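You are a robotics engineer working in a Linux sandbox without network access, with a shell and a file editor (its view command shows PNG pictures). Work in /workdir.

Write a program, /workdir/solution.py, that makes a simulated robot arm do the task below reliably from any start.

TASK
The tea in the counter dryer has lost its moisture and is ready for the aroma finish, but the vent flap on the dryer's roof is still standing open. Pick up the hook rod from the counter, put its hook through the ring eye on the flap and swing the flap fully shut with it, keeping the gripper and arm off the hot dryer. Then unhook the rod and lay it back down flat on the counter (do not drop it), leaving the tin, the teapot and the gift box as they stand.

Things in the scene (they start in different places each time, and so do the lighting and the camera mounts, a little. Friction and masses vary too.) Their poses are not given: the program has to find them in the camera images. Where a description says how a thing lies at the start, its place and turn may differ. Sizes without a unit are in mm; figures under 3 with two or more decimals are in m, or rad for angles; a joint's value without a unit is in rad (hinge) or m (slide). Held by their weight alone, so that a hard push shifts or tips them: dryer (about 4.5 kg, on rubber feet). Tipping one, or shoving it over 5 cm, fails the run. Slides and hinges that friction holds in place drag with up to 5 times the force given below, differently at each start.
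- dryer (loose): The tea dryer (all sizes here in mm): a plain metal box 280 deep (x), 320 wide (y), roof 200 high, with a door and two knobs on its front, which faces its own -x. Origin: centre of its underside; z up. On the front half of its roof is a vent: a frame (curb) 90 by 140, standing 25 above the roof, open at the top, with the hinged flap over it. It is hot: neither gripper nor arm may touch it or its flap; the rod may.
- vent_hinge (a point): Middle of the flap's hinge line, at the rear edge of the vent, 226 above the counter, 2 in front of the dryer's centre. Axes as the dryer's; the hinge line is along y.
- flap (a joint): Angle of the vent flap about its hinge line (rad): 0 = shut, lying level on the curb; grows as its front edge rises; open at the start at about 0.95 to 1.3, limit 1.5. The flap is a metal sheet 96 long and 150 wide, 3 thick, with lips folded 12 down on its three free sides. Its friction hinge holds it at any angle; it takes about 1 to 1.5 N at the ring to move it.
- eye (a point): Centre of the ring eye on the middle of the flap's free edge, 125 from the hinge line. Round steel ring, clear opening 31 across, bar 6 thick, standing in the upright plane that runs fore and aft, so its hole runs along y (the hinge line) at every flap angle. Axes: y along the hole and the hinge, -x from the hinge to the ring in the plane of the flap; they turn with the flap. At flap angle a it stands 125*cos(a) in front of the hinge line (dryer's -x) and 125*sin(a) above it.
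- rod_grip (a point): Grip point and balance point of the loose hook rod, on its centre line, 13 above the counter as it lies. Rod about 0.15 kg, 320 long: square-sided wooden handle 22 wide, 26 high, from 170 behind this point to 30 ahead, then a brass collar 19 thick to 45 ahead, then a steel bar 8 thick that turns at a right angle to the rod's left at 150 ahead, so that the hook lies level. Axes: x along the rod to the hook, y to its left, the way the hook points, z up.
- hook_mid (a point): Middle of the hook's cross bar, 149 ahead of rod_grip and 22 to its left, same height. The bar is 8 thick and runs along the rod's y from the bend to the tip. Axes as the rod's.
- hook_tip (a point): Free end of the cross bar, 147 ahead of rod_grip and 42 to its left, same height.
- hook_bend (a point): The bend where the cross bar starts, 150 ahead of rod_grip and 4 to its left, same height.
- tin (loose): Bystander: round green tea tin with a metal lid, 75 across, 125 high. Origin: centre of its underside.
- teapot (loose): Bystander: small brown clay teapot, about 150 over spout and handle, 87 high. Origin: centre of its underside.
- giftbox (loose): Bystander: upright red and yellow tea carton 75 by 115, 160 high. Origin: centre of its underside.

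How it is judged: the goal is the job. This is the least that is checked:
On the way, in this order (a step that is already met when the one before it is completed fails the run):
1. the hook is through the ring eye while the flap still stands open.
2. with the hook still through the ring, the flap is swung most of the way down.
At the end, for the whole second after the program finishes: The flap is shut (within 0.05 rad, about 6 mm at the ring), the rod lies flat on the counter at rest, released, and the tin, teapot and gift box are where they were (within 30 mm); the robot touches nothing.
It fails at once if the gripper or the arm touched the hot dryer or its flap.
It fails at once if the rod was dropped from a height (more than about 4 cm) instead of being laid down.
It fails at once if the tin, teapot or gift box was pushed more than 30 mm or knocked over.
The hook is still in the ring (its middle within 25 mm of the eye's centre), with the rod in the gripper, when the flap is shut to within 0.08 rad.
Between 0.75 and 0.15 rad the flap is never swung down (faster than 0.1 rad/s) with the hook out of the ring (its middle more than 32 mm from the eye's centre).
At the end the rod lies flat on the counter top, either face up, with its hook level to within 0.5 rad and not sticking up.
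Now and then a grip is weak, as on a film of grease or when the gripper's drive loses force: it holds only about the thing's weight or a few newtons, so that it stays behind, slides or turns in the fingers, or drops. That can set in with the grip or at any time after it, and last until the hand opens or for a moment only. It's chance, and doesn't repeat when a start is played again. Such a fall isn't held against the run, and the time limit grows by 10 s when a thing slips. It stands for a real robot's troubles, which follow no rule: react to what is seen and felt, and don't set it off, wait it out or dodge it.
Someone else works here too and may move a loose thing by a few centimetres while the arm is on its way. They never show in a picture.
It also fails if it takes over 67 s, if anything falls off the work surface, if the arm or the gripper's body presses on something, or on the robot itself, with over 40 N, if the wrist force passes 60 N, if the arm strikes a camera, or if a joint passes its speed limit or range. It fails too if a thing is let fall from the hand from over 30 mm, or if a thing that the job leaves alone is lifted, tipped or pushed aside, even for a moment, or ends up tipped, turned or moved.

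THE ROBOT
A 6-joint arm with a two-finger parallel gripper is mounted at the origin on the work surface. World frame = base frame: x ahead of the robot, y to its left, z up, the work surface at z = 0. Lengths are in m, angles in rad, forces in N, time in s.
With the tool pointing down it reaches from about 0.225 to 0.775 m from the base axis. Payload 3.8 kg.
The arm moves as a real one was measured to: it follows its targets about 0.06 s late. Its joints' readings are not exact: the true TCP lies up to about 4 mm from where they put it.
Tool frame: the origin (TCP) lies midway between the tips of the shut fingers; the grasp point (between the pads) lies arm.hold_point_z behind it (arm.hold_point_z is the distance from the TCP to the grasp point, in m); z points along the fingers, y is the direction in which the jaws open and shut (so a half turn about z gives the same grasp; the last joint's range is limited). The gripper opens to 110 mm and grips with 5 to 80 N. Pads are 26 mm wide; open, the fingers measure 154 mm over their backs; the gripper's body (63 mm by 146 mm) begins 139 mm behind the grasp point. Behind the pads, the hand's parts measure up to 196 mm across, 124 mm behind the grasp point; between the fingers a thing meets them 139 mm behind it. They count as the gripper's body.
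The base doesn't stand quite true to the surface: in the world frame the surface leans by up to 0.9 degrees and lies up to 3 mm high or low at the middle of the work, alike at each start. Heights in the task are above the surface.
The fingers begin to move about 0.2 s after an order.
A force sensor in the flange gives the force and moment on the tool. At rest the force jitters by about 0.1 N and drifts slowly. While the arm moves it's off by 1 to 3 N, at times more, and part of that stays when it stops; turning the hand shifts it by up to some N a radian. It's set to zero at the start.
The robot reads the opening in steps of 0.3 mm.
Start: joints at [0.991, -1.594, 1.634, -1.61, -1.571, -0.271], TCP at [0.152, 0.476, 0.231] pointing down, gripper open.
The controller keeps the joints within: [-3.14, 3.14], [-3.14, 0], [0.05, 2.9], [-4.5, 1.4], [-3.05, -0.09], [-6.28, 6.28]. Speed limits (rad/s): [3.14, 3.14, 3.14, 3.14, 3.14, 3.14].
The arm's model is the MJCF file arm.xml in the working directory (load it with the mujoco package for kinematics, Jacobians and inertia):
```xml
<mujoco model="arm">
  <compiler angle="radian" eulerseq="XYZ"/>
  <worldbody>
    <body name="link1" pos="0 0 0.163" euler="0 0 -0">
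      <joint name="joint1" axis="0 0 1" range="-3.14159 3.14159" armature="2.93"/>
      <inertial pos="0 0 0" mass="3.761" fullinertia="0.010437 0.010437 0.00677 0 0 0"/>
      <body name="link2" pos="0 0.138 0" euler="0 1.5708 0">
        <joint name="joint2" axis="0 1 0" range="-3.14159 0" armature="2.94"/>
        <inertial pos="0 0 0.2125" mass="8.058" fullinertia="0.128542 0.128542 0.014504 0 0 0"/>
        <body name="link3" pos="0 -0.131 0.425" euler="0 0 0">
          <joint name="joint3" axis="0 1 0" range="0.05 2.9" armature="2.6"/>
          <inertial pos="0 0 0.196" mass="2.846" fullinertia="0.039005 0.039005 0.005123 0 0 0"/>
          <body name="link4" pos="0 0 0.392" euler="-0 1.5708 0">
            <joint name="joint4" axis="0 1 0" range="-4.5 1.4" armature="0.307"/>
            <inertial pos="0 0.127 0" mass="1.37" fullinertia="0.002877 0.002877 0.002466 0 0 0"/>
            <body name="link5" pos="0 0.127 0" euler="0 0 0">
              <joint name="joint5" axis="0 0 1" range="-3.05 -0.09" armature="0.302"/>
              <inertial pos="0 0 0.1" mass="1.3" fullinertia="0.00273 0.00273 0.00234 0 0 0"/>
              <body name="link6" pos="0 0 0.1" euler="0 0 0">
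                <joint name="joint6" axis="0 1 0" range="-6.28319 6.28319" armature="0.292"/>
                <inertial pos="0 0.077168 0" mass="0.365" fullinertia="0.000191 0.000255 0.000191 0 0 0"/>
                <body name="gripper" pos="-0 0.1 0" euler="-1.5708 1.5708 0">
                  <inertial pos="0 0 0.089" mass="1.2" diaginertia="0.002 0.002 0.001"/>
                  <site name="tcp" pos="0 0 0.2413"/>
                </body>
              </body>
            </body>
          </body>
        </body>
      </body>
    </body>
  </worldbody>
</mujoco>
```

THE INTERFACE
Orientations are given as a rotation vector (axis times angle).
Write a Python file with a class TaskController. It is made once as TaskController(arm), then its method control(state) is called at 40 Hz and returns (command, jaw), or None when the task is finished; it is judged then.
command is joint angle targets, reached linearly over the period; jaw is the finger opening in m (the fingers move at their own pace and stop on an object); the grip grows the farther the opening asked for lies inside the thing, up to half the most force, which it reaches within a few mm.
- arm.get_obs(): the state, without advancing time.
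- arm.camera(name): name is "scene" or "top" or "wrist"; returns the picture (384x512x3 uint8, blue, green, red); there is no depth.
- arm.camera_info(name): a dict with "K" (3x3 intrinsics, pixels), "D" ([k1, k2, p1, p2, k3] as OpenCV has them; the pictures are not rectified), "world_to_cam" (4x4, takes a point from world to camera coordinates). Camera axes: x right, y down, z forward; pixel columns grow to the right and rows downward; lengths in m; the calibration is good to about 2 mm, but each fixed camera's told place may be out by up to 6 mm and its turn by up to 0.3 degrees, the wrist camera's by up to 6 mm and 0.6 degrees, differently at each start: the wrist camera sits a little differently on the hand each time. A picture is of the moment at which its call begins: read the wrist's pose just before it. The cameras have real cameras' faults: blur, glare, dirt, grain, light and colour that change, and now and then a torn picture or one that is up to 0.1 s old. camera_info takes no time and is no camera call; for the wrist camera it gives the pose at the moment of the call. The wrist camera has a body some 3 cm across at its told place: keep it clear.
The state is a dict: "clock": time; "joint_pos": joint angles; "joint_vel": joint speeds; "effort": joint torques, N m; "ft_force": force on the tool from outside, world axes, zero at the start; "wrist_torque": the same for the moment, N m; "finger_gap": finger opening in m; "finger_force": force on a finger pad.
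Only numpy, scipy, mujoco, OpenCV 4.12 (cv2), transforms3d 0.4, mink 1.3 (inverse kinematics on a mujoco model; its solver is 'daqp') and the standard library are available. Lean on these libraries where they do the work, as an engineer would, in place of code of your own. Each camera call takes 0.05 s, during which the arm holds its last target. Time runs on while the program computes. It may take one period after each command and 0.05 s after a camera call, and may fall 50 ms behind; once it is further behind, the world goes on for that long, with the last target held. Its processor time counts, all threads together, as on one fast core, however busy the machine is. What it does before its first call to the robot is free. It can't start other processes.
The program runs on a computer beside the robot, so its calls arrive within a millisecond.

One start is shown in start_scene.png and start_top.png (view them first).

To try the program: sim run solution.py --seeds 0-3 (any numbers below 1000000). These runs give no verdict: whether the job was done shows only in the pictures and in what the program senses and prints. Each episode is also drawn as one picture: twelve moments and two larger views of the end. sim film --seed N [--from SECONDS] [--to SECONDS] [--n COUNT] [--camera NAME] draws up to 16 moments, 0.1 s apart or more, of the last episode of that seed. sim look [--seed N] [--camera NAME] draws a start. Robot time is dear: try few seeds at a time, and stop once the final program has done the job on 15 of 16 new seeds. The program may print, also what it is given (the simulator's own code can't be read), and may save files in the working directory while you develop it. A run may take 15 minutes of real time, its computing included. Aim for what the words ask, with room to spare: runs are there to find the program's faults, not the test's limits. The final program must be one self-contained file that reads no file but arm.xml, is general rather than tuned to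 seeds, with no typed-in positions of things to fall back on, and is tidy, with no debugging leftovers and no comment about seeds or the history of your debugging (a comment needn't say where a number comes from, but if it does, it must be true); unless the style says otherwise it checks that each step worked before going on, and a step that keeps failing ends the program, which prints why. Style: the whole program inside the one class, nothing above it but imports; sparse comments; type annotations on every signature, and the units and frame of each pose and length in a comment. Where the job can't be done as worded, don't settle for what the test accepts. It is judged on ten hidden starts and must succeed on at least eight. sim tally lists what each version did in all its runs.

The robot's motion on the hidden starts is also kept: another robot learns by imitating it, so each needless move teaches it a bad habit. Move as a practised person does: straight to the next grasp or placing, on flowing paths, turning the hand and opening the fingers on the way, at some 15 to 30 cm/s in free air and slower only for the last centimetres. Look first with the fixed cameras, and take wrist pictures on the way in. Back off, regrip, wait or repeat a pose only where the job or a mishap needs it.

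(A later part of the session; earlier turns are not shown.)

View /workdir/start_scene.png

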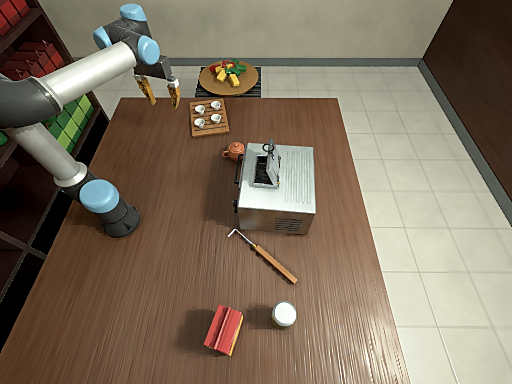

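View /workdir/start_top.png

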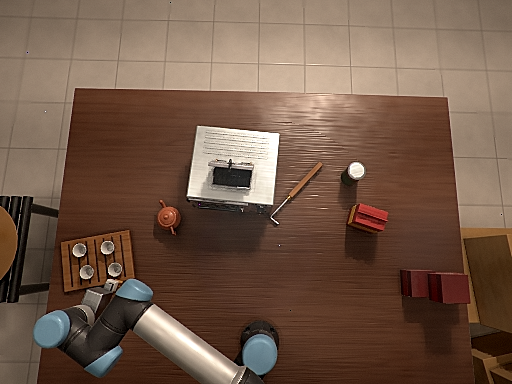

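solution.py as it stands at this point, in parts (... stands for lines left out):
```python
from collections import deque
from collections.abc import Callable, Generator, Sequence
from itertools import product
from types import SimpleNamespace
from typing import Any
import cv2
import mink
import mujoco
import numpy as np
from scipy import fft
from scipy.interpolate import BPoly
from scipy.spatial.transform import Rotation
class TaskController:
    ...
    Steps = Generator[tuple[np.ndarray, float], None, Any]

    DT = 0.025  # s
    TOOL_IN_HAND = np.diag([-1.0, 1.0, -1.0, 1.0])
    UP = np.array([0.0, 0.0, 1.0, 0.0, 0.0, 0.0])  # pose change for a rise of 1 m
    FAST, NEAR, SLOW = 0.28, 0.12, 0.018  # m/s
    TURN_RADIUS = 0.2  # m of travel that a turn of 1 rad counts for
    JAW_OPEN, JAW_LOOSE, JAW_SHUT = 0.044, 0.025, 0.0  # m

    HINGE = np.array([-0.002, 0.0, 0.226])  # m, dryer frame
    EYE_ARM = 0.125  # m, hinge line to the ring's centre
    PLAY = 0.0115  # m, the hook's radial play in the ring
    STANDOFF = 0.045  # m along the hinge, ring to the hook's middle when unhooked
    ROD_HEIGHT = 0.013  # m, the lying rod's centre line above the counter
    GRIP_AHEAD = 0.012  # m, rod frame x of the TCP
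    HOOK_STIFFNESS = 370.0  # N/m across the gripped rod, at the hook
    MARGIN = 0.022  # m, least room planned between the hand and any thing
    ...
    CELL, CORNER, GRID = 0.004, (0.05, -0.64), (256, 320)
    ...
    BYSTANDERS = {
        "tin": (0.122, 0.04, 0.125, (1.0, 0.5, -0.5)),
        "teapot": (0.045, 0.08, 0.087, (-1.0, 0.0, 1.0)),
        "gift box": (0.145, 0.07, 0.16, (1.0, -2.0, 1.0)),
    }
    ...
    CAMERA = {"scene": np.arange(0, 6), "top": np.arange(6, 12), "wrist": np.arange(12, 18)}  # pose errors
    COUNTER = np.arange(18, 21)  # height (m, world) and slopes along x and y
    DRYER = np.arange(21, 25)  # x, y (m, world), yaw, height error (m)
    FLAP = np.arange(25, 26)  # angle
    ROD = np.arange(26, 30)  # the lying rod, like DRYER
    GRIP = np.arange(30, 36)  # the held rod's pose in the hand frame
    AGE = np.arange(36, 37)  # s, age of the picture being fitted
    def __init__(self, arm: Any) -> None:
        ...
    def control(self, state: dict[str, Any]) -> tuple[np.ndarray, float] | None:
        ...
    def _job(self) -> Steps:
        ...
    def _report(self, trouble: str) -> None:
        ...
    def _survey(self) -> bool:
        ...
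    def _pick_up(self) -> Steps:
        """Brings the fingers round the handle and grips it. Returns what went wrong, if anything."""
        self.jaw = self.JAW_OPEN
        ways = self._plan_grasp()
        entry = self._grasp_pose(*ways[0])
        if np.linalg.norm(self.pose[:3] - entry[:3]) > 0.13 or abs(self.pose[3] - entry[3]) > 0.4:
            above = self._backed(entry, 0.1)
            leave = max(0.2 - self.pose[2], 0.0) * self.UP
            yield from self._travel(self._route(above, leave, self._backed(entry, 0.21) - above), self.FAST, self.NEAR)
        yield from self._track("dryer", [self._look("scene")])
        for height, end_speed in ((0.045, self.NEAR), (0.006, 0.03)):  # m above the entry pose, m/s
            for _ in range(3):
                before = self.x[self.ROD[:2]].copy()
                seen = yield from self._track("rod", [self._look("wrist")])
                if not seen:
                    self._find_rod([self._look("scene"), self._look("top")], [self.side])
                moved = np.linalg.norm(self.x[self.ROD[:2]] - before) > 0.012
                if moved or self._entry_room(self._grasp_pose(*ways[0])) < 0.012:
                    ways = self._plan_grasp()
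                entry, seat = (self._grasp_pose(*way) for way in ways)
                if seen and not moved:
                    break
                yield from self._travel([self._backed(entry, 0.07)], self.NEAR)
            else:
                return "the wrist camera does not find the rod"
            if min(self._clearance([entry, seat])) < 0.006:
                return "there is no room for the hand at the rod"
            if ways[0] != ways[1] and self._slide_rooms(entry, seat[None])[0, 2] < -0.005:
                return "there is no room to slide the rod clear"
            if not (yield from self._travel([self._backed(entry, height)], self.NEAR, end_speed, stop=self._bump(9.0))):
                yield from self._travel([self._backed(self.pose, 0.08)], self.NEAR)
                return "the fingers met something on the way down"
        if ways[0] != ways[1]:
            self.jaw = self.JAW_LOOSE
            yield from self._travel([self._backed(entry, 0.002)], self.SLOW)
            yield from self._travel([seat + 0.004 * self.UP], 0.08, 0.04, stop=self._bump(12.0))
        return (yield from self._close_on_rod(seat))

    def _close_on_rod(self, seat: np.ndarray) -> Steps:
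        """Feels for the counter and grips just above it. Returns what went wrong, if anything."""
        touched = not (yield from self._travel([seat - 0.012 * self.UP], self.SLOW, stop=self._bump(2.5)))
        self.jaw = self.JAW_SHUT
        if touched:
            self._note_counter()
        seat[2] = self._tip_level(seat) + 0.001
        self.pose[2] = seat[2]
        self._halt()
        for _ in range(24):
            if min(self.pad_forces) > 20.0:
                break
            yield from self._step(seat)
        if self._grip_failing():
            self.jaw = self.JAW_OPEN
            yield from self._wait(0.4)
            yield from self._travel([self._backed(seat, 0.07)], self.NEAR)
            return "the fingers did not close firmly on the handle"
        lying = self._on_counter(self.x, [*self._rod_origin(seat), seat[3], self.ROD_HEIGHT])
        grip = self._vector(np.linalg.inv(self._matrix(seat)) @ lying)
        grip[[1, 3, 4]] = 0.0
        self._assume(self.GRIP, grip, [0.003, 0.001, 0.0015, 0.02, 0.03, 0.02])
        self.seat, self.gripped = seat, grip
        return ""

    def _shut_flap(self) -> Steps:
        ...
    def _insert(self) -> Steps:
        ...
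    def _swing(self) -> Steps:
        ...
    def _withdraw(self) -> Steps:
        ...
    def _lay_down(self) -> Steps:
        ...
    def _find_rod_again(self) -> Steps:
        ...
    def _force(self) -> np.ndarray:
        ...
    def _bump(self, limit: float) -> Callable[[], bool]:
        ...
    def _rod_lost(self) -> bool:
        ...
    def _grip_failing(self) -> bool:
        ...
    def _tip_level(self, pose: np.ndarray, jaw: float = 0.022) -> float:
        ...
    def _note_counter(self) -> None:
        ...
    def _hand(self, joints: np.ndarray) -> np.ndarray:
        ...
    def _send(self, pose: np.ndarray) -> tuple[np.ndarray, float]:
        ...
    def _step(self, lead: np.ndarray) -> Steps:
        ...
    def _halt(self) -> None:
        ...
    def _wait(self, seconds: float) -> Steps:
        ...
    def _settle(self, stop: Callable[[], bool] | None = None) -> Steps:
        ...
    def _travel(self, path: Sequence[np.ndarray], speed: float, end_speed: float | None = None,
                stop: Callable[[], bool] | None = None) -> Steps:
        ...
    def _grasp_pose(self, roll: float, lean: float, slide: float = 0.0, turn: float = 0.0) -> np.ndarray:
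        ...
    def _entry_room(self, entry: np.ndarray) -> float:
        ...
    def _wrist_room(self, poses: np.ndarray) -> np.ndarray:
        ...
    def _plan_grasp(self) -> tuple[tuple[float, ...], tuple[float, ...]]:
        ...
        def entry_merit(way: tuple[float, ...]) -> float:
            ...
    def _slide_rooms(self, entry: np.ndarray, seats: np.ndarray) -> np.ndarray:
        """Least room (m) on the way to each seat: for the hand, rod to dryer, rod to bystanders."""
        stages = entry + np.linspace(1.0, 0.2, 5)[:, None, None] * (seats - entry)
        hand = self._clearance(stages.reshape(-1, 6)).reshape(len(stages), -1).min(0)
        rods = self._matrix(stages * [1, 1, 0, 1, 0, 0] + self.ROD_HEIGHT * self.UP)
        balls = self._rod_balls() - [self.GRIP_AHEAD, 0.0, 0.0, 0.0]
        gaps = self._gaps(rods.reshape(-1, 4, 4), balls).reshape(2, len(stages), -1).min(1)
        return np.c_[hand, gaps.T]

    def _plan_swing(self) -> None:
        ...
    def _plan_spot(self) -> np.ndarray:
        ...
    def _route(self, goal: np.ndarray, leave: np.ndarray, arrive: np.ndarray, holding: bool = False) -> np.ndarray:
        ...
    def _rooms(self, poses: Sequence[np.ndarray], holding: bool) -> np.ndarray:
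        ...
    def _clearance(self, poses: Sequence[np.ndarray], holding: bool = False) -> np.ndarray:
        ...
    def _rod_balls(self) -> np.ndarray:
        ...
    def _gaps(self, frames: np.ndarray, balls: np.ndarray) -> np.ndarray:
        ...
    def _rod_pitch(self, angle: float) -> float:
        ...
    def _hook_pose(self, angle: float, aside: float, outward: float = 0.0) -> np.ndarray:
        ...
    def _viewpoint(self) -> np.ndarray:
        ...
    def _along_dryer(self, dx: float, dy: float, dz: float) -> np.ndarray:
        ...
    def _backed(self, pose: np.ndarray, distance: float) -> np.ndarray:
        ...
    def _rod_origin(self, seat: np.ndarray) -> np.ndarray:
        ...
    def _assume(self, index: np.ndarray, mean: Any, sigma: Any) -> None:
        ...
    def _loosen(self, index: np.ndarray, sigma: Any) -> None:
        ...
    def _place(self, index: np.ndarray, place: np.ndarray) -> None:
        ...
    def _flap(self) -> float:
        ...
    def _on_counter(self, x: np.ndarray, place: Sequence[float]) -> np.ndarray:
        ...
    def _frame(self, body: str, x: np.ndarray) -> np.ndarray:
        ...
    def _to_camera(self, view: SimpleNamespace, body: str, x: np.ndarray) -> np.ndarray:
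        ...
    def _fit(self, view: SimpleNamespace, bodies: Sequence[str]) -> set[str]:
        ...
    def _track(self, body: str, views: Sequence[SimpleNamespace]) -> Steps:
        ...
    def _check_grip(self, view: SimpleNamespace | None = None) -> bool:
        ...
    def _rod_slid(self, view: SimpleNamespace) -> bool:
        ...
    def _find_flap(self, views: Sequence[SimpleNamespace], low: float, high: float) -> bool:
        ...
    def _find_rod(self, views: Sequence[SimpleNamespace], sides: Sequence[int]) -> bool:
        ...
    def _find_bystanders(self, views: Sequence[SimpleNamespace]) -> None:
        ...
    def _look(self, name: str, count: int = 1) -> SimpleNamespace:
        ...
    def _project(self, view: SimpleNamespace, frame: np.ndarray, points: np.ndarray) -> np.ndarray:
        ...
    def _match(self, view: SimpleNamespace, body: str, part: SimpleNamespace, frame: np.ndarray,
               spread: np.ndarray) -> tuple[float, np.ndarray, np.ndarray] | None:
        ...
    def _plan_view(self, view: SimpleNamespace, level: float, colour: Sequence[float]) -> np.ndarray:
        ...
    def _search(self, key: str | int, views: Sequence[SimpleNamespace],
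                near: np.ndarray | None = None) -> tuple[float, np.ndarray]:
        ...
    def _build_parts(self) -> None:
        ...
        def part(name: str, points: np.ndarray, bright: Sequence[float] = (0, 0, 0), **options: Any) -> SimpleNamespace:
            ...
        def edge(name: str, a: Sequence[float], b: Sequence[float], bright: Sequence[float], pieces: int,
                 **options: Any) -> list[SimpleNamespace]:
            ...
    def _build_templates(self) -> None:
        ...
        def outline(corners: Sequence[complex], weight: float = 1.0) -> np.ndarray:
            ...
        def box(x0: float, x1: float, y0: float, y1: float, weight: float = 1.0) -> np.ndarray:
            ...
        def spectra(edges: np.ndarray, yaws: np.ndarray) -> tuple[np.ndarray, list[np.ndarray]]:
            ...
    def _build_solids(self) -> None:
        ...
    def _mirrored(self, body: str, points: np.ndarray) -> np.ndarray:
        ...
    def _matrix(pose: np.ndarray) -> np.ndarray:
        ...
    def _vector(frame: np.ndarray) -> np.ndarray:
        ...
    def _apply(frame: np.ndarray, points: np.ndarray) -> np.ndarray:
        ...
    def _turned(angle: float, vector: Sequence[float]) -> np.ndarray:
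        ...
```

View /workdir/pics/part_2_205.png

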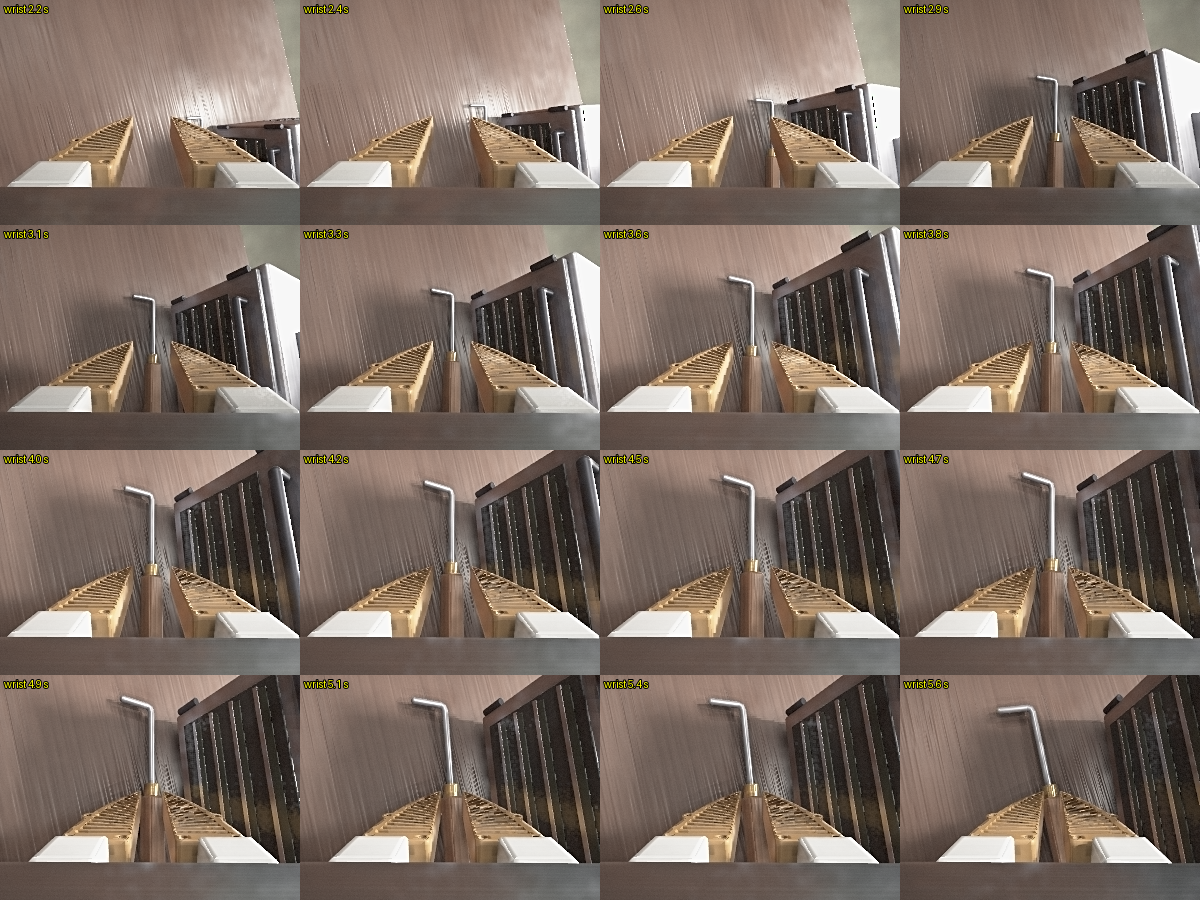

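```bash
cd /workdir && cp solution.py scratch/v13.py && python - <<'E'
s=open('solution.py').read()
def rep(a,b):
    global s
    assert s.count(a)==1,a
    s=s.replace(a,b)
rep("JAW_OPEN, JAW_LOOSE, JAW_SHUT = 0.044, 0.025, 0.0  # m","JAW_OPEN, JAW_SHUT = 0.044, 0.0  # m")
rep('''        if ways[0] != ways[1]:
            self.jaw = self.JAW_LOOSE
            yield from self._travel([self._backed(entry, 0.002)], self.SLOW)
            yield from self._travel([seat + 0.004 * self.UP], 0.08, 0.04, stop=self._bump(12.0))
        return (yield from self._close_on_rod(seat))
''','''        if ways[0] != ways[1] and not (yield from self._slide_clear(entry, seat)):
            yield from self._give_up_grip()
            return "the rod will not slide clear"
        return (yield from self._close_on_rod(seat))

    def _slide_clear(self, entry: np.ndarray, seat: np.ndarray) -> Steps:
        """Draws the rod over the counter, the jaws narrowing as the hand rights itself but never pinching."""
        bump = self._bump(12.0)
        stages = np.linspace(self._backed(entry, 0.002), seat + 0.004 * self.UP, 7)
        for stage, speed in zip(stages, (self.SLOW, 0.08, 0.08, 0.08, 0.08, 0.08, 0.06)):
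            roll = abs(self.trail[-1][4])
            self.jaw = 0.022 * np.cos(roll) + 0.026 * np.sin(roll) + 0.003  # m, the handle's width and some play
            if not (yield from self._travel([stage], speed, stop=bump)):
                return False
        return True

    def _give_up_grip(self) -> Steps:
        self.jaw = self.JAW_OPEN
        self.pose = self._vector(self._hand(self.state["joint_pos"]))
        self._halt()
        yield from self._wait(0.4)
        yield from self._travel([self._backed(self.pose, 0.07)], self.NEAR)
''')
rep('''        for _ in range(24):
            if min(self.pad_forces) > 20.0:
                break
            yield from self._step(seat)
        if self._grip_failing():
            self.jaw = self.JAW_OPEN
            yield from self._wait(0.4)
            yield from self._travel([self._backed(seat, 0.07)], self.NEAR)
''','''        bump = self._bump(22.0)
        for _ in range(24):
            if min(self.pad_forces) > 20.0 or bump():
                break
            yield from self._step(seat)
        if self._grip_failing() or bump():
            yield from self._give_up_grip()
''')
open('solution.py','w').write(s)
E
grep -n JAW_LOOSE solution.py; awk 'length>120' solution.py; python scratch/mk.py; sim run dbg.py --seeds 204-205; sim run dbg.py --seeds 21; sim tally | tail -2
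```

```text
seed 204: ran (17.67 s, 0.14 s of it while the program computed)
  peaks (forces smoothed over 0.04 s; joint_speed as a share of its limit): {'wrist_N': 8.48, 'joint_speed': 0.35}
  printed:
    Done: the flap is shut and the rod lies on the counter.
    data/r_7325.pkl flap0 1.14 end 0.007 
seed 205: ran (27.62 s, 0.15 s of it while the program computed)
  peaks (forces smoothed over 0.04 s; joint_speed as a share of its limit): {'wrist_N': 9.66, 'joint_speed': 0.62}; upsets: ['rod was moved 21 mm at 2.6 s']
  printed:
    Mishap at 9.4 s: the rod has slipped in the fingers.
    Done: the flap is shut and the rod lies on the counter.
    data/r_7542.pkl flap0 1.11 end 0.024 
seed 204 drawn, picture: /workdir/pics/film_76_204.png
seed 205 drawn, picture: /workdir/pics/film_76_205.png
2 run
seed 21: ran (27.12 s, 0.17 s of it while the program computed)
  peaks (forces smoothed over 0.04 s; joint_speed as a share of its limit): {'wrist_N': 12.56, 'joint_speed': 0.6}
  printed:
    Mishap at 8.2 s: the grip gave way on lifting.
    Done: the flap is shut and the rod lies on the counter.
    data/r_7509.pkl flap0 1.18 end 0.001 
seed 21 drawn, picture: /workdir/pics/film_77_21.png
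1 run
version 14, dbg.py: 3 runs, on seeds 21,204-205; peak wrist force 13 N, highest fall 0 mm, largest shift of a thing to be left alone 0 mm
The program as it stands hasn't run.
```

```bash
cd /workdir && PYTHONPATH=scratch:.:$PYTHONPATH python - <<'E'
import pickle,numpy as np
np.set_printoptions(precision=3,suppress=True,linewidth=200)
for f,a,b in (('data/r_7542.pkl',4.3,9.6),('data/r_7509.pkl',4.5,9)):
    r=pickle.load(open(f,'rb'));L=r['log'];print(f)
    for l in [l for l in L if a<l['clock']<b][::4]:print(round(l['clock'],2),l['tag'][-30:],l['cmd'],np.array(l['ft_force']).round(1),round(l['finger_force'],1),round(l['finger_gap'],4),round(l['jaw'],4))
    for q in r['fits']:
        if 'held' in q['bodies']:print(round(q['t'],1),q['x0'][30:36],q['x'][30:36],q['seen'])
E
sim film --seed 205 --from 4.8 --to 9.6 --n 16 --camera wrist
```

```text
data/r_7542.pkl
4.33 _pick_up/_travel/_step [ 0.559 -0.086  0.026  1.279 -0.6   -0.42 ] [-0.9  0.2  1.1] 0.0 0.0439 0.044
4.42 _up/_slide_clear/_travel/_step [ 0.561 -0.086  0.023  1.278 -0.6   -0.42 ] [-1.  -0.3  1.3] 0.0 0.0439 0.0358
4.53 _up/_slide_clear/_travel/_step [ 0.563 -0.087  0.021  1.278 -0.6   -0.42 ] [-1.3 -0.2  0.3] 0.0 0.0439 0.0358
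4.62 _up/_slide_clear/_travel/_step [ 0.564 -0.087  0.019  1.278 -0.6   -0.42 ] [-0.7 -0.1  0.8] 0.0 0.0439 0.0358
4.72 _up/_slide_clear/_travel/_step [ 0.564 -0.088  0.017  1.278 -0.597 -0.42 ] [-0.1 -0.   0.7] 0.0 0.0368 0.0358
4.83 _up/_slide_clear/_travel/_step [ 0.563 -0.087  0.016  1.278 -0.58  -0.42 ] [-0.3 -0.1  0.9] 0.0 0.0358 0.0358
4.92 _up/_slide_clear/_travel/_step [ 0.558 -0.086  0.015  1.278 -0.545 -0.42 ] [ 0.3 -0.8  1.6] 0.6 0.0358 0.0348
5.03 _up/_slide_clear/_travel/_step [ 0.553 -0.084  0.015  1.278 -0.509 -0.42 ] [ 1.1 -0.9  2.9] 1.0 0.0358 0.0348
5.12 _up/_slide_clear/_travel/_step [ 0.548 -0.083  0.014  1.278 -0.474 -0.42 ] [ 0.9 -0.2  2.4] 1.1 0.0358 0.0348
5.22 _up/_slide_clear/_travel/_step [ 0.543 -0.081  0.014  1.278 -0.436 -0.42 ] [ 0.7 -0.1  2.5] 0.9 0.0348 0.0334
5.33 _up/_slide_clear/_travel/_step [ 0.539 -0.08   0.013  1.278 -0.4   -0.42 ] [ 1.7 -0.8  2. ] 0.7 0.0348 0.0334
5.42 _up/_slide_clear/_travel/_step [ 0.534 -0.078  0.013  1.278 -0.364 -0.42 ] [ 1.  -0.6  2.1] 0.8 0.0341 0.0334
5.53 _up/_slide_clear/_travel/_step [ 0.529 -0.077  0.012  1.278 -0.326 -0.42 ] [ 0.7 -1.3  2.4] 0.8 0.0335 0.0317
5.62 _up/_slide_clear/_travel/_step [ 0.524 -0.075  0.012  1.278 -0.291 -0.42 ] [ 1.3 -1.1  2.8] 1.6 0.0335 0.0317
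5.72 _up/_slide_clear/_travel/_step [ 0.519 -0.074  0.011  1.278 -0.255 -0.42 ] [ 0.5 -0.8  2.4] 1.4 0.0324 0.0317
5.83 _up/_slide_clear/_travel/_step [ 0.514 -0.072  0.01   1.278 -0.217 -0.42 ] [ 0.9 -1.   1. ] 0.5 0.0318 0.0297
5.92 _up/_slide_clear/_travel/_step [ 0.509 -0.071  0.01   1.278 -0.183 -0.42 ] [ 1.  -1.7  2. ] 0.6 0.0318 0.0297
6.03 _up/_slide_clear/_travel/_step [ 0.504 -0.069  0.009  1.278 -0.145 -0.42 ] [ 0.5 -0.4  2.1] 1.7 0.0301 0.0275
6.12 _up/_slide_clear/_travel/_step [ 0.5   -0.068  0.009  1.278 -0.11  -0.42 ] [ 0.7 -0.5  0.7] 0.2 0.0297 0.0275
6.22 _up/_slide_clear/_travel/_step [ 0.496 -0.067  0.008  1.278 -0.08  -0.42 ] [ 0.9 -1.3  0.7] 0.4 0.0297 0.0275
6.33 _up/_slide_clear/_travel/_step [ 0.492 -0.066  0.008  1.278 -0.051 -0.42 ] [ 1.2 -0.9  2.4] 1.5 0.0277 0.0275
6.42 up/_close_on_rod/_travel/_step [ 0.488 -0.064  0.007  1.278 -0.023 -0.42 ] [ 0.5 -0.8  0.7] 0.4 0.0274 0.0275
6.53 up/_close_on_rod/_travel/_step [ 0.486 -0.064  0.006  1.278 -0.005 -0.42 ] [ 0.9 -1.3  1.1] 0.5 0.0274 0.0275
6.62 up/_close_on_rod/_travel/_step [ 0.485 -0.064  0.005  1.278 -0.    -0.42 ] [ 1.  -0.6  1.1] 0.7 0.0274 0.0275
6.72 up/_close_on_rod/_travel/_step [ 0.485 -0.064  0.003  1.278  0.    -0.42 ] [ 0.8 -0.2  1.2] 0.6 0.0274 0.0275
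6.83 up/_close_on_rod/_travel/_step [ 0.485 -0.064  0.001  1.278  0.    -0.42 ] [ 0.4 -0.4  1.8] 0.6 0.0274 0.0275
6.92 _pick_up/_close_on_rod/_step [ 0.485 -0.064  0.003  1.278  0.    -0.42 ] [-0.7 -0.2  6. ] 3.2 0.0274 0.0
7.03 _pick_up/_close_on_rod/_step [ 0.485 -0.064  0.003  1.278  0.    -0.42 ] [ 0.3 -0.3  0.4] 0.4 0.0274 0.0
7.12 _pick_up/_close_on_rod/_step [ 0.485 -0.064  0.003  1.278  0.    -0.42 ] [ 0.2 -0.6 -0.8] 0.3 0.0274 0.0
7.22 _pick_up/_close_on_rod/_step [ 0.485 -0.064  0.003  1.278  0.    -0.42 ] [ 0.2 -0.1  0.3] 39.8 0.0199 0.0
7.33 _shut_flap/_travel/_step [ 0.485 -0.064  0.004  1.277  0.    -0.42 ] [ 0.2  0.1 -1.3] 39.6 0.0199 0.0
7.42 _shut_flap/_travel/_step [ 0.485 -0.064  0.009  1.276  0.    -0.42 ] [-0.1 -0.5 -2.7] 39.5 0.0199 0.0
7.53 _shut_flap/_travel/_step [ 0.485 -0.064  0.019  1.274  0.    -0.42 ] [ 0.8 -0.5 -3. ] 39.5 0.0199 0.0
7.62 _shut_flap/_travel/_step [ 0.485 -0.064  0.031  1.268  0.    -0.419] [ 0.8 -0.1 -1.4] 39.5 0.0199 0.0
7.78 _shut_flap/_travel/_step [ 0.484 -0.065  0.043  1.259  0.    -0.419] [ 1.1 -1.1 -2.6] 39.5 0.0199 0.0
7.88 _shut_flap/_travel/_step [ 0.484 -0.067  0.057  1.243  0.    -0.417] [ 0.4  0.2 -2.1] 39.5 0.0199 0.0
7.97 _shut_flap/_travel/_step [ 0.483 -0.07   0.079  1.209  0.001 -0.415] [ 0.1 -0.4 -3. ] 39.5 0.0199 0.0
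8.07 _shut_flap/_travel/_step [ 0.481 -0.074  0.105  1.153  0.001 -0.41 ] [-0.4 -0.2 -1.8] 39.5 0.0199 0.0
8.18 _shut_flap/_travel/_step [ 0.479 -0.081  0.133  1.079  0.001 -0.404] [-0.4 -0.1 -0.8] 39.5 0.0199 0.0
8.28 _shut_flap/_travel/_step [ 0.476 -0.089  0.159  0.99   0.002 -0.397] [-0.  -0.6 -2.4] 39.5 0.0199 0.0
8.38 _shut_flap/_travel/_step [ 0.473 -0.098  0.186  0.885  0.003 -0.389] [-0.5  0.2 -1.1] 39.5 0.0199 0.0
8.47 _shut_flap/_travel/_step [ 0.47  -0.108  0.211  0.766  0.004 -0.38 ] [ 0.3 -0.3 -1. ] 39.5 0.0199 0.0
8.57 _shut_flap/_travel/_step [ 0.467 -0.12   0.237  0.637  0.005 -0.369] [-0.4 -0.4 -1.2] 39.5 0.0199 0.0
8.68 _shut_flap/_travel/_step [ 0.464 -0.132  0.261  0.499  0.006 -0.359] [-0.2  0.1 -1.5] 39.5 0.0199 0.0
8.78 _shut_flap/_travel/_step [ 0.463 -0.145  0.284  0.36   0.007 -0.348] [-1.8 -0.6 -1.5] 39.5 0.0199 0.0
8.88 _shut_flap/_travel/_step [ 0.462 -0.157  0.306  0.221  0.008 -0.337] [-2.  -1.1 -1.6] 39.5 0.0199 0.0
8.97 _shut_flap/_travel/_step [ 0.465 -0.171  0.326  0.084  0.009 -0.326] [-0.1 -0.4 -1.4] 39.5 0.0199 0.0
9.07 _shut_flap/_travel/_step [ 0.471 -0.183  0.343 -0.037  0.01  -0.316] [-1.5 -1.  -0.3] 39.5 0.0199 0.0
9.18 _shut_flap/_travel/_step [ 0.48  -0.193  0.355 -0.124  0.01  -0.309] [-2.4 -1.4 -0.1] 39.5 0.0199 0.0
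9.38 _lay_down/_travel/_step [ 0.492 -0.199  0.362 -0.169  0.011 -0.306] [-5.1  0.3 -3.8] 39.5 0.0199 0.0
9.47 _lay_down/_travel/_step [ 0.498 -0.202  0.364 -0.182  0.011 -0.305] [-0.4 -0.4 -0.8] 39.5 0.0199 0.0
9.57 _lay_down/_travel/_step [ 0.487 -0.199  0.361 -0.162  0.01  -0.309] [ 1.5 -0.3 -0.1] 39.5 0.0199 0.0
7.7 [-0.008  0.     0.011  0.     0.     0.41 ] [-0.014  0.001  0.011  0.035  0.031  0.423] {'hook', 'shaft'}
7.7 [-0.008  0.     0.011  0.     0.     0.41 ] [-0.021  0.001  0.012  0.029  0.024  0.371] {'hook', 'collar', 'shaft'}
9.4 [-0.024  0.     0.012  0.022  0.019  0.361] [-0.024  0.     0.012  0.021  0.018  0.352] {'hook', 'collar', 'shaft'}
10.8 [-0.024  0.     0.012  0.021  0.018  0.352] [-0.024  0.     0.012  0.028  0.022  0.347] {'hook', 'collar', 'shaft'}
16.2 [-0.008  0.     0.011  0.     0.     0.497] [-0.007 -0.     0.012 -0.008 -0.002  0.472] {'hook', 'collar', 'shaft'}
17.8 [-0.007 -0.001  0.012 -0.008 -0.003  0.468] [-0.008 -0.001  0.012 -0.014 -0.007  0.462] {'hook', 'collar', 'shaft'}
23.8 [-0.008 -0.001  0.012 -0.014 -0.007  0.459] [-0.008 -0.001  0.012 -0.011  0.001  0.416] {'hook', 'collar', 'shaft'}
data/r_7509.pkl
4.52 _up/_slide_clear/_travel/_step [ 0.543  0.187  0.025 -1.937  0.5   -0.42 ] [-1.  -1.6  0.9] 0.0 0.0439 0.0348
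4.62 _up/_slide_clear/_travel/_step [ 0.544  0.186  0.023 -1.937  0.5   -0.42 ] [-1.7 -1.9  0.7] 0.0 0.0439 0.0348
4.72 _up/_slide_clear/_travel/_step [ 0.545  0.186  0.021 -1.937  0.5   -0.42 ] [-2.1 -1.3  0.6] 0.0 0.0385 0.0348
4.82 _up/_slide_clear/_travel/_step [ 0.545  0.186  0.02  -1.943  0.494 -0.419] [-0.7 -1.7  0.2] 0.0 0.0352 0.0348
4.92 _up/_slide_clear/_travel/_step [ 0.541  0.187  0.019 -1.964  0.477 -0.414] [-1.2 -1.3  1. ] 0.0 0.0348 0.0348
5.02 _up/_slide_clear/_travel/_step [ 0.536  0.189  0.019 -1.993  0.453 -0.408] [-0.9 -1.8  0.9] 0.1 0.0348 0.0348
5.12 _up/_slide_clear/_travel/_step [ 0.531  0.191  0.018 -2.022  0.429 -0.402] [-0.3 -1.7  1.8] 0.6 0.0348 0.0336
5.22 _up/_slide_clear/_travel/_step [ 0.526  0.193  0.018 -2.049  0.406 -0.396] [-0.8 -2.3  1.7] 0.5 0.0348 0.0336
5.32 _up/_slide_clear/_travel/_step [ 0.521  0.195  0.017 -2.078  0.382 -0.39 ] [-0.7 -1.9  1. ] 0.4 0.0338 0.0336
5.42 _up/_slide_clear/_travel/_step [ 0.516  0.197  0.017 -2.108  0.357 -0.384] [-0.3 -1.7  2.1] 0.3 0.0338 0.0323
5.52 _up/_slide_clear/_travel/_step [ 0.511  0.199  0.017 -2.136  0.334 -0.378] [-0.9 -1.5  1. ] 0.3 0.0338 0.0323
5.62 _up/_slide_clear/_travel/_step [ 0.506  0.201  0.016 -2.163  0.311 -0.372] [-0.7 -1.7  1.2] 0.4 0.0331 0.0323
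5.72 _up/_slide_clear/_travel/_step [ 0.501  0.203  0.016 -2.193  0.286 -0.366] [-0.6 -1.6  0.9] 0.3 0.0324 0.0323
5.82 _up/_slide_clear/_travel/_step [ 0.495  0.205  0.015 -2.222  0.262 -0.36 ] [-0.2 -2.   1. ] 0.2 0.0324 0.0307
5.92 _up/_slide_clear/_travel/_step [ 0.491  0.207  0.015 -2.249  0.239 -0.354] [-1.2 -1.7  0.6] 0.2 0.0324 0.0307
6.02 _up/_slide_clear/_travel/_step [ 0.486  0.209  0.014 -2.278  0.215 -0.348] [-1.3 -1.8  1. ] 0.2 0.0311 0.0307
6.12 _up/_slide_clear/_travel/_step [ 0.48   0.211  0.014 -2.308  0.19  -0.342] [-1.4 -1.1  0.6] 0.2 0.0308 0.029
6.22 _up/_slide_clear/_travel/_step [ 0.475  0.213  0.014 -2.336  0.167 -0.336] [-1.5 -1.5  0.6] 0.2 0.0308 0.029
6.32 _up/_slide_clear/_travel/_step [ 0.47   0.214  0.013 -2.363  0.144 -0.33 ] [-1.6 -1.8  1.1] 0.7 0.0301 0.029
6.42 _up/_slide_clear/_travel/_step [ 0.465  0.217  0.013 -2.393  0.119 -0.324] [-1.5 -0.9  0.3] 0.4 0.0291 0.029
6.52 _up/_slide_clear/_travel/_step [ 0.46   0.218  0.012 -2.422  0.096 -0.318] [-1.  -1.4  0.8] 0.1 0.0291 0.0271
6.62 _up/_slide_clear/_travel/_step [ 0.456  0.22   0.012 -2.446  0.076 -0.313] [-1.2 -1.3  0.4] 0.1 0.0291 0.0271
6.72 _up/_slide_clear/_travel/_step [ 0.452  0.222  0.012 -2.468  0.057 -0.308] [-1.3 -1.3  0.9] 0.3 0.0274 0.0271
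6.82 _up/_slide_clear/_travel/_step [ 0.448  0.223  0.011 -2.491  0.038 -0.304] [-1.5 -1.1  0.9] 0.3 0.027 0.0271
6.92 up/_close_on_rod/_travel/_step [ 0.444  0.225  0.011 -2.513  0.02  -0.299] [-1.6 -0.5  0.3] 0.1 0.027 0.0271
7.02 up/_close_on_rod/_travel/_step [ 0.441  0.226  0.01  -2.53   0.006 -0.295] [-1.3 -0.7  0.9] 0.1 0.027 0.0271
7.12 up/_close_on_rod/_travel/_step [ 0.44   0.226  0.009 -2.536  0.    -0.294] [-1.1 -1.3  0.9] 0.2 0.027 0.0271
7.22 up/_close_on_rod/_travel/_step [ 0.44   0.226  0.007 -2.536  0.    -0.294] [-1.5 -0.9  1.6] 0.3 0.027 0.0271
7.32 up/_close_on_rod/_travel/_step [ 0.44   0.226  0.005 -2.536  0.    -0.294] [-0.8 -1.3  0.6] 0.3 0.027 0.0271
7.42 up/_close_on_rod/_travel/_step [ 0.44   0.226  0.004 -2.536  0.    -0.294] [-1.3 -1.4  1.9] 0.6 0.027 0.0271
7.52 _pick_up/_close_on_rod/_step [ 0.44   0.226  0.006 -2.536  0.    -0.294] [-1.7 -1.4  1.7] 1.4 0.027 0.0
7.62 _pick_up/_close_on_rod/_step [ 0.44   0.226  0.006 -2.536  0.    -0.294] [-1.9 -0.8  0.1] 0.2 0.027 0.0
7.72 _pick_up/_close_on_rod/_step [ 0.44   0.226  0.006 -2.536  0.    -0.294] [-1.7 -1.7 -0.3] 38.4 0.021 0.0
7.82 _shut_flap/_travel/_step [ 0.44   0.226  0.006 -2.536  0.    -0.294] [-1.8 -0.7  0.1] 39.9 0.0199 0.0
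7.92 _shut_flap/_travel/_step [ 0.44   0.226  0.008 -2.536  0.    -0.294] [-1.6 -0.4 -1.5] 39.9 0.0199 0.0
8.02 _shut_flap/_travel/_step [ 0.44   0.226  0.017 -2.536  0.    -0.294] [-2.  -0.8 -2.8] 39.9 0.0199 0.0
8.12 _shut_flap/_travel/_step [ 0.44   0.226  0.028 -2.536  0.    -0.294] [-2.3 -0.2 -2.7] 39.9 0.0199 0.0
8.22 _shut_flap/_travel/_step [ 0.44   0.225  0.04  -2.535  0.    -0.293] [-1.6 -0.6 -1.6] 39.9 0.0199 0.0
8.37 _lay_down/_travel/_step [ 0.44   0.224  0.05  -2.533  0.    -0.293] [-2.4 -1.2 -3.2] 39.9 0.0199 0.0
8.47 _lay_down/_travel/_step [ 0.44   0.224  0.051 -2.532  0.    -0.292] [-2.1 -1.4  0.6] 39.9 0.0199 0.0
8.57 _lay_down/_travel/_step [ 0.44   0.224  0.043 -2.533  0.    -0.293] [-1.4 -0.7  0. ] 39.9 0.0199 0.0
8.67 _lay_down/_travel/_step [ 0.44   0.225  0.035 -2.534  0.    -0.293] [-2.2 -0.8 -1.5] 39.9 0.0199 0.0
8.77 _lay_down/_travel/_step [ 0.44   0.225  0.029 -2.534  0.    -0.293] [-1.7 -0.6 -1.1] 39.9 0.0199 0.0
8.87 _lay_down/_travel/_step [ 0.44   0.225  0.024 -2.535  0.    -0.293] [-2.  -0.2 -1.2] 39.9 0.0199 0.0
8.97 _lay_down/_travel/_step [ 0.44   0.226  0.02  -2.535  0.    -0.294] [-2.2 -1.1 -1. ] 39.9 0.0199 0.0
8.2 [-0.009  0.     0.012  0.     0.     0.301] [-0.013  0.     0.011 -0.016 -0.017  0.338] {'hook', 'shaft'}
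8.2 [-0.009  0.     0.012  0.     0.     0.301] [-0.027  0.     0.012 -0.012 -0.007  0.267] {'hook', 'collar', 'shaft'}
14.4 [-0.008  0.     0.011  0.     0.     0.424] [-0.01   0.     0.012  0.003  0.005  0.401] {'hook', 'collar', 'shaft'}
16.9 [-0.009  0.     0.012  0.002  0.006  0.39 ] [-0.01   0.     0.012 -0.004 -0.     0.394] {'hook', 'collar', 'shaft'}
23.2 [-0.01   0.     0.012 -0.003  0.001  0.389] [-0.01   0.     0.012 -0.003 -0.001  0.37 ] {'hook', 'collar', 'shaft'}
picture: /workdir/pics/part_4_205.png
```

```bash
cd /workdir && python - <<'E'
s=open('solution.py').read()
def rep(a,b):
    global s
    assert s.count(a)==1,a
    s=s.replace(a,b)
rep('''        if ways[0] != ways[1] and not (yield from self._slide_clear(entry, seat)):
            yield from self._give_up_grip()
            return "the rod will not slide clear"
''','''        if ways[0] != ways[1]:
            if not (yield from self._slide_clear(entry, seat)):
                yield from self._give_up_grip()
                return "the rod will not slide clear"
            seat = yield from self._follow_creep(seat)
''')
rep('''    def _give_up_grip(self)''','''    def _follow_creep(self, seat: np.ndarray) -> Steps:
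        """Moves along the handle by as much as it crept between the loose jaws. Returns the new seat."""
        expected = self._rod_origin(self.pose)
        self._place(self.ROD, np.r_[expected, self.pose[3]])
        if (yield from self._track("rod", [self._look("wrist")])):
            creep = self._turned(-self.x[self.ROD[2]], self.x[self.ROD[:2]] - expected)[0]  # m, rod frame x
            seat = np.r_[seat[:2] + self._turned(seat[3], [np.clip(creep, -0.03, 0.03), 0.0]), seat[2:]]
            yield from self._travel([seat + 0.004 * self.UP], 0.06, stop=self._bump(12.0))
        return seat

    def _give_up_grip(self)''')
open('solution.py','w').write(s)
E
awk 'length>120' solution.py; python scratch/mk.py; sim run dbg.py --seeds 205,21,14 2>&1 || true; sim tally | tail -2
cat > scratch/held.py <<'E'
import pickle,sys,numpy as np
np.set_printoptions(precision=3,suppress=True,linewidth=200)
for f in sys.argv[1:]:
    r=pickle.load(open(f,'rb'));print(f)
    for q in r['fits']:
        if 'held' in q['bodies']:print(' held',round(q['t'],1),q['x0'][30:36],q['x'][30:36],q['seen'])
        if 'creep' in q['tag']:print(' creep',round(q['t'],1),q['x0'][26:29],q['x'][26:29],q['seen'])
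    print(' ',[(round(e[0],1),e[3],e[4]) for e in r['ev'] if e[1]=='search' and e[2]==1 and 5<e[0]<9])
E
python scratch/held.py data/r_7542.pkl data/r_7509.pkl data/r_7834.pkl
```

```text
seed 205: ran (19.62 s, 0.17 s of it while the program computed)
  peaks (forces smoothed over 0.04 s; joint_speed as a share of its limit): {'wrist_N': 10.57, 'joint_speed': 0.61}; upsets: ['rod was moved 21 mm at 2.6 s']
  printed:
    Done: the flap is shut and the rod lies on the counter.
    data/r_7542.pkl flap0 1.11 end 0.026 
seed 21: ran (21.24 s, 0.17 s of it while the program computed)
  peaks (forces smoothed over 0.04 s; joint_speed as a share of its limit): {'wrist_N': 9.0, 'joint_speed': 0.56}
  printed:
    Done: the flap is shut and the rod lies on the counter.
    data/r_7509.pkl flap0 1.18 end -0.001 
seed 14: ran (19.71 s, 0.16 s of it while the program computed)
  peaks (forces smoothed over 0.04 s; joint_speed as a share of its limit): {'wrist_N': 14.73, 'joint_speed': 0.49}
  printed:
    Done: the flap is shut and the rod lies on the counter.
    data/r_7834.pkl flap0 1.23 end 0.004 
seed 14 drawn, picture: /workdir/pics/film_80_14.png
seed 21 drawn, picture: /workdir/pics/film_80_21.png
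seed 205 drawn, picture: /workdir/pics/film_80_205.png
3 run
version 15, dbg.py: 3 runs, on seeds 14,21,205; peak wrist force 15 N, highest fall 0 mm, largest shift of a thing to be left alone 0 mm
The program as it stands hasn't run.
data/r_7542.pkl
 creep 6.5 [ 0.487 -0.077  1.28 ] [ 0.48  -0.086  1.374] {'collar', 'shaft'}
 held 7.8 [-0.008  0.     0.011  0.     0.     0.41 ] [-0.013  0.001  0.012  0.03   0.027  0.412] {'shaft', 'hook'}
 held 7.8 [-0.008  0.     0.011  0.     0.     0.41 ] [-0.019  0.001  0.012  0.026  0.021  0.366] {'collar', 'shaft', 'hook'}
 held 9.5 [-0.022  0.     0.012  0.02   0.016  0.361] [-0.021  0.     0.012  0.018  0.013  0.358] {'collar', 'shaft', 'hook'}
 held 15.7 [-0.023  0.     0.012  0.018  0.014  0.35 ] [-0.022  0.     0.013  0.016  0.011  0.298] {'collar', 'shaft', 'hook'}
  [(6.4, (0.16887156665325165, array([ 0.49 , -0.088,  1.571])), array([ 0.487, -0.077,  1.28 ]))]
data/r_7509.pkl
 creep 7.0 [ 0.455  0.231 -2.502] [ 0.467  0.24  -2.601] {'handle', 'collar', 'shaft', 'hook'}
 held 8.6 [-0.009  0.     0.012  0.     0.     0.302] [-0.013 -0.     0.012 -0.002 -0.     0.287] {'shaft', 'hook'}
 held 8.6 [-0.009  0.     0.012  0.     0.     0.302] [-0.018  0.     0.012 -0.014 -0.01   0.238] {'collar', 'shaft', 'hook'}
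 held 11.1 [-0.018  0.     0.012 -0.013 -0.009  0.228] [-0.018  0.     0.012 -0.016 -0.008  0.241] {'collar', 'shaft', 'hook'}
 held 17.5 [-0.019  0.     0.012 -0.016 -0.008  0.234] [-0.018  0.     0.012 -0.011 -0.005  0.19 ] {'collar', 'shaft'}
 held 17.5 [-0.019  0.     0.012 -0.016 -0.008  0.234] [-0.018  0.     0.012 -0.009 -0.003  0.078] {'collar', 'shaft', 'hook'}
  [(6.9, (0.2256288230419159, array([ 0.474,  0.232, -2.723])), array([ 0.455,  0.231, -2.502]))]
data/r_7834.pkl
 creep 6.1 [ 0.516 -0.037  1.627] [ 0.516 -0.044  1.725] {'collar', 'shaft', 'hook'}
 held 7.7 [-0.008  0.     0.011  0.     0.     0.409] [-0.01   0.     0.011  0.008  0.014  0.396] {'collar', 'shaft', 'hook'}
 held 9.5 [-0.009  0.     0.012  0.011  0.018  0.392] [-0.009  0.     0.012  0.01   0.016  0.389] {'collar', 'shaft', 'hook'}
 held 15.8 [-0.009  0.     0.012  0.011  0.018  0.385] [-0.009  0.     0.012  0.005  0.013  0.374] {'collar', 'shaft', 'hook'}
  [(6.1, (0.25536686182022095, array([ 0.526, -0.04 ,  1.885])), array([ 0.516, -0.037,  1.627]))]
```

```bash
cd /workdir && python - <<'E'
s=open('solution.py').read()
def rep(a,b):
    global s
    assert s.count(a)==1,a
    s=s.replace(a,b)
a=s.index('        expected = self._rod_origin(self.pose)');b=s.index('    def _give_up_grip')
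s=s[:a]+'''        self.jaw = self.JAW_OPEN
        yield from self._wait(0.25)
        expected = self._rod_origin(self.pose)
        self._assume(self.ROD, [*expected, self.pose[3], 0.0], [0.01, 0.01, 0.15, 0.001])
        if "collar" in self._fit(self._look("wrist"), ["rod"]):
            creep = self._turned(-self.pose[3], self.x[self.ROD[:2]] - expected)[0]  # m, hand frame x
            seat = np.r_[seat[:2] + self._turned(seat[3], [np.clip(creep, -0.03, 0.03), 0.0]), seat[2:]]
            yield from self._travel([seat + 0.004 * self.UP], 0.06, stop=self._bump(12.0))
        return seat

'''+s[b:]
rep('''        rods = self._matrix(stages * [1, 1, 0, 1, 0, 0] + self.ROD_HEIGHT * self.UP)
''','''        square = stages * [1, 1, 0, 1, 0, 0] + self.ROD_HEIGHT * self.UP
        trailing = square.copy()  # the tail lags as far as the loose jaws let it
        sideways = (stages - entry)[..., :2] @ self._turned(entry[3], [0.0, 1.0])  # m
        trailing[..., 3] += np.clip(sideways / 0.18, -0.25, 0.25)
        rods = self._matrix(np.vstack([square, trailing]))
''')
rep("balls).reshape(2, len(stages), -1).min(1)","balls).reshape(2, len(rods), -1).min(1)")
open('solution.py','w').write(s)
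E
awk 'length>120' solution.py; OMP_NUM_THREADS=1 python scratch/syn.py 1000;python scratch/mk.py; sim run dbg.py --seeds 205,21 2>&1; sim tally | tail -2;python scratch/held.py data/r_7542.pkl data/r_7509.pkl
```

```text
cols hand-dryer hand-by rod-dryer rod-by; slides 0.336 tmax 0.033 wrist 0.001
approach min [0.005 0.014 9.    9.   ] 2% [0.02  0.026 9.    9.   ]
slide min [-0.015 -0.008  0.003  0.012] 2% [0.017 0.024 0.01  0.019]
lift min [-0.015 -0.001 -0.007 -0.003] 2% [0.024 0.031 0.009 0.023]
lay min [0.07  0.026 0.013 0.015] 2% [0.071 0.041 0.014 0.039]
10 tight of 1000
[0.037 0.1   0.1   0.1   0.003 0.1   0.015 0.061 0.042 0.1   0.035 0.071 0.074 0.089 0.014 0.1  ] [0. 0.] [ 0.     0.294  0.055 -0.6  ] [0.015 0.065] 0.071 0.03 0.102
[ 0.023  0.1    0.1    0.1    0.023  0.1    0.025  0.1    0.031  0.1   -0.004  0.08   0.075  0.067  0.015  0.075] [0.  0.5] [0.  0.5] [0.025 0.219] 0.063 0.001 0.046
[ 0.023  0.033  0.1    0.1    0.015  0.015  0.003  0.017  0.019  0.02  -0.007  0.01   0.074  0.072  0.017  0.073] [-0.4   0.21] [0.    0.294 0.085 0.6  ] [0.012 0.017] 0.073 0.03 0.027
[ 0.1    0.1    0.1    0.1    0.1    0.1    0.034  0.1    0.042  0.1   -0.003  0.1    0.072  0.073  0.017  0.074] [0.  0.5] [0.  0.5] [0.034 0.154] 0.142 0.001 0.049
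[0.007 0.068 0.1   0.1   0.008 0.034 0.011 0.051 0.061 0.035 0.038 0.051 0.075 0.1   0.015 0.1  ] [0.2  0.42] [ 0.     0.42  -0.085  0.   ] [0.011 0.081] 0.042 0.03 0.02
[0.023 0.1   0.1   0.1   0.005 0.1   0.02  0.098 0.019 0.1   0.039 0.098 0.074 0.1   0.017 0.1  ] [0. 0.] [ 0.     0.294 -0.055  0.   ] [0.02  0.104] 0.07 0.031 0.03
[0.005 0.1   0.1   0.1   0.008 0.1   0.011 0.1   0.086 0.1   0.036 0.1   0.075 0.1   0.016 0.1  ] [0.2  0.42] [ 0.     0.42  -0.115  0.   ] [0.011 0.222] 0.041 0.031 0.034
[ 0.1    0.069  0.1    0.1    0.1    0.069  0.033  0.1    0.054  0.07  -0.007  0.1    0.082  0.041  0.015  0.041] [0.  0.5] [0.  0.5] [0.033 0.125] 0.171 0.001 0.084
[ 0.1    0.069  0.1    0.1    0.1    0.069  0.033  0.1    0.042  0.086 -0.004  0.1    0.075  0.1    0.017  0.1  ] [0.  0.5] [0.  0.5] [0.033 0.107] 0.141 0.001 0.04
[ 0.022  0.029  0.1    0.1   -0.015 -0.008  0.015  0.016 -0.015 -0.001  0.027 -0.003  0.074  0.1    0.016  0.1  ] [0.6 0. ] [ 0.     0.294 -0.04  -0.4  ] [0.015 0.02 ] 0.043 0.03 0.016
route t/len 50,95,max [[[0.006 0.006 0.033]
  [0.007 0.032 0.041]
  [0.009 0.011 0.037]]

 [[0.577 0.769 0.834]
  [0.446 0.622 0.726]
  [0.196 0.252 0.38 ]]]
(array([-0.2 , -0.12, -0.04]), array([965,   5,  30]))
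seed 205: ran (20.0 s, 0.17 s of it while the program computed)
  peaks (forces smoothed over 0.04 s; joint_speed as a share of its limit): {'wrist_N': 12.53, 'joint_speed': 0.57}; upsets: ['rod was moved 21 mm at 2.6 s']
  printed:
    Done: the flap is shut and the rod lies on the counter.
    data/r_7542.pkl flap0 1.11 end 0.028 
seed 21: ran (21.59 s, 0.17 s of it while the program computed)
  peaks (forces smoothed over 0.04 s; joint_speed as a share of its limit): {'wrist_N': 12.65, 'joint_speed': 0.56}
  printed:
    Done: the flap is shut and the rod lies on the counter.
    data/r_7509.pkl flap0 1.18 end 0.002 
seed 21 drawn, picture: /workdir/pics/film_82_21.png
seed 205 drawn, picture: /workdir/pics/film_82_205.png
2 run
version 16, dbg.py: 2 runs, on seeds 21,205; peak wrist force 13 N, highest fall 0 mm, largest shift of a thing to be left alone 0 mm
The program as it stands hasn't run.
data/r_7542.pkl
 creep 6.7 [ 0.482 -0.075  1.279] [ 0.483 -0.087  1.539] {'shaft', 'hook', 'collar', 'handle'}
 held 8.3 [-0.008  0.     0.011  0.     0.     0.41 ] [-0.009  0.001  0.012  0.007  0.01   0.391] {'shaft', 'hook', 'collar'}
 held 9.9 [-0.012 -0.     0.012 -0.002  0.004  0.389] [-0.012 -0.     0.012 -0.     0.004  0.376] {'shaft', 'hook', 'collar'}
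 held 16.1 [-0.012 -0.     0.012 -0.001  0.005  0.371] [-0.012 -0.001  0.012 -0.     0.006  0.335] {'shaft', 'hook', 'collar'}
  []
data/r_7509.pkl
 creep 7.1 [ 0.45   0.233 -2.536] [ 0.465  0.236 -2.77 ] {'handle', 'hook', 'collar', 'shaft'}
 held 8.8 [-0.009  0.     0.012  0.     0.     0.3  ] [-0.008  0.     0.012 -0.009 -0.007  0.302] {'shaft', 'hook', 'collar'}
 held 11.3 [-0.007  0.     0.012 -0.008 -0.005  0.291] [-0.007  0.     0.012 -0.01  -0.007  0.281] {'shaft', 'hook', 'collar'}
 held 17.7 [-0.008  0.     0.012 -0.01  -0.006  0.274] [-0.007  0.     0.012 -0.008 -0.005  0.242] {'shaft', 'hook', 'collar'}
  []
```

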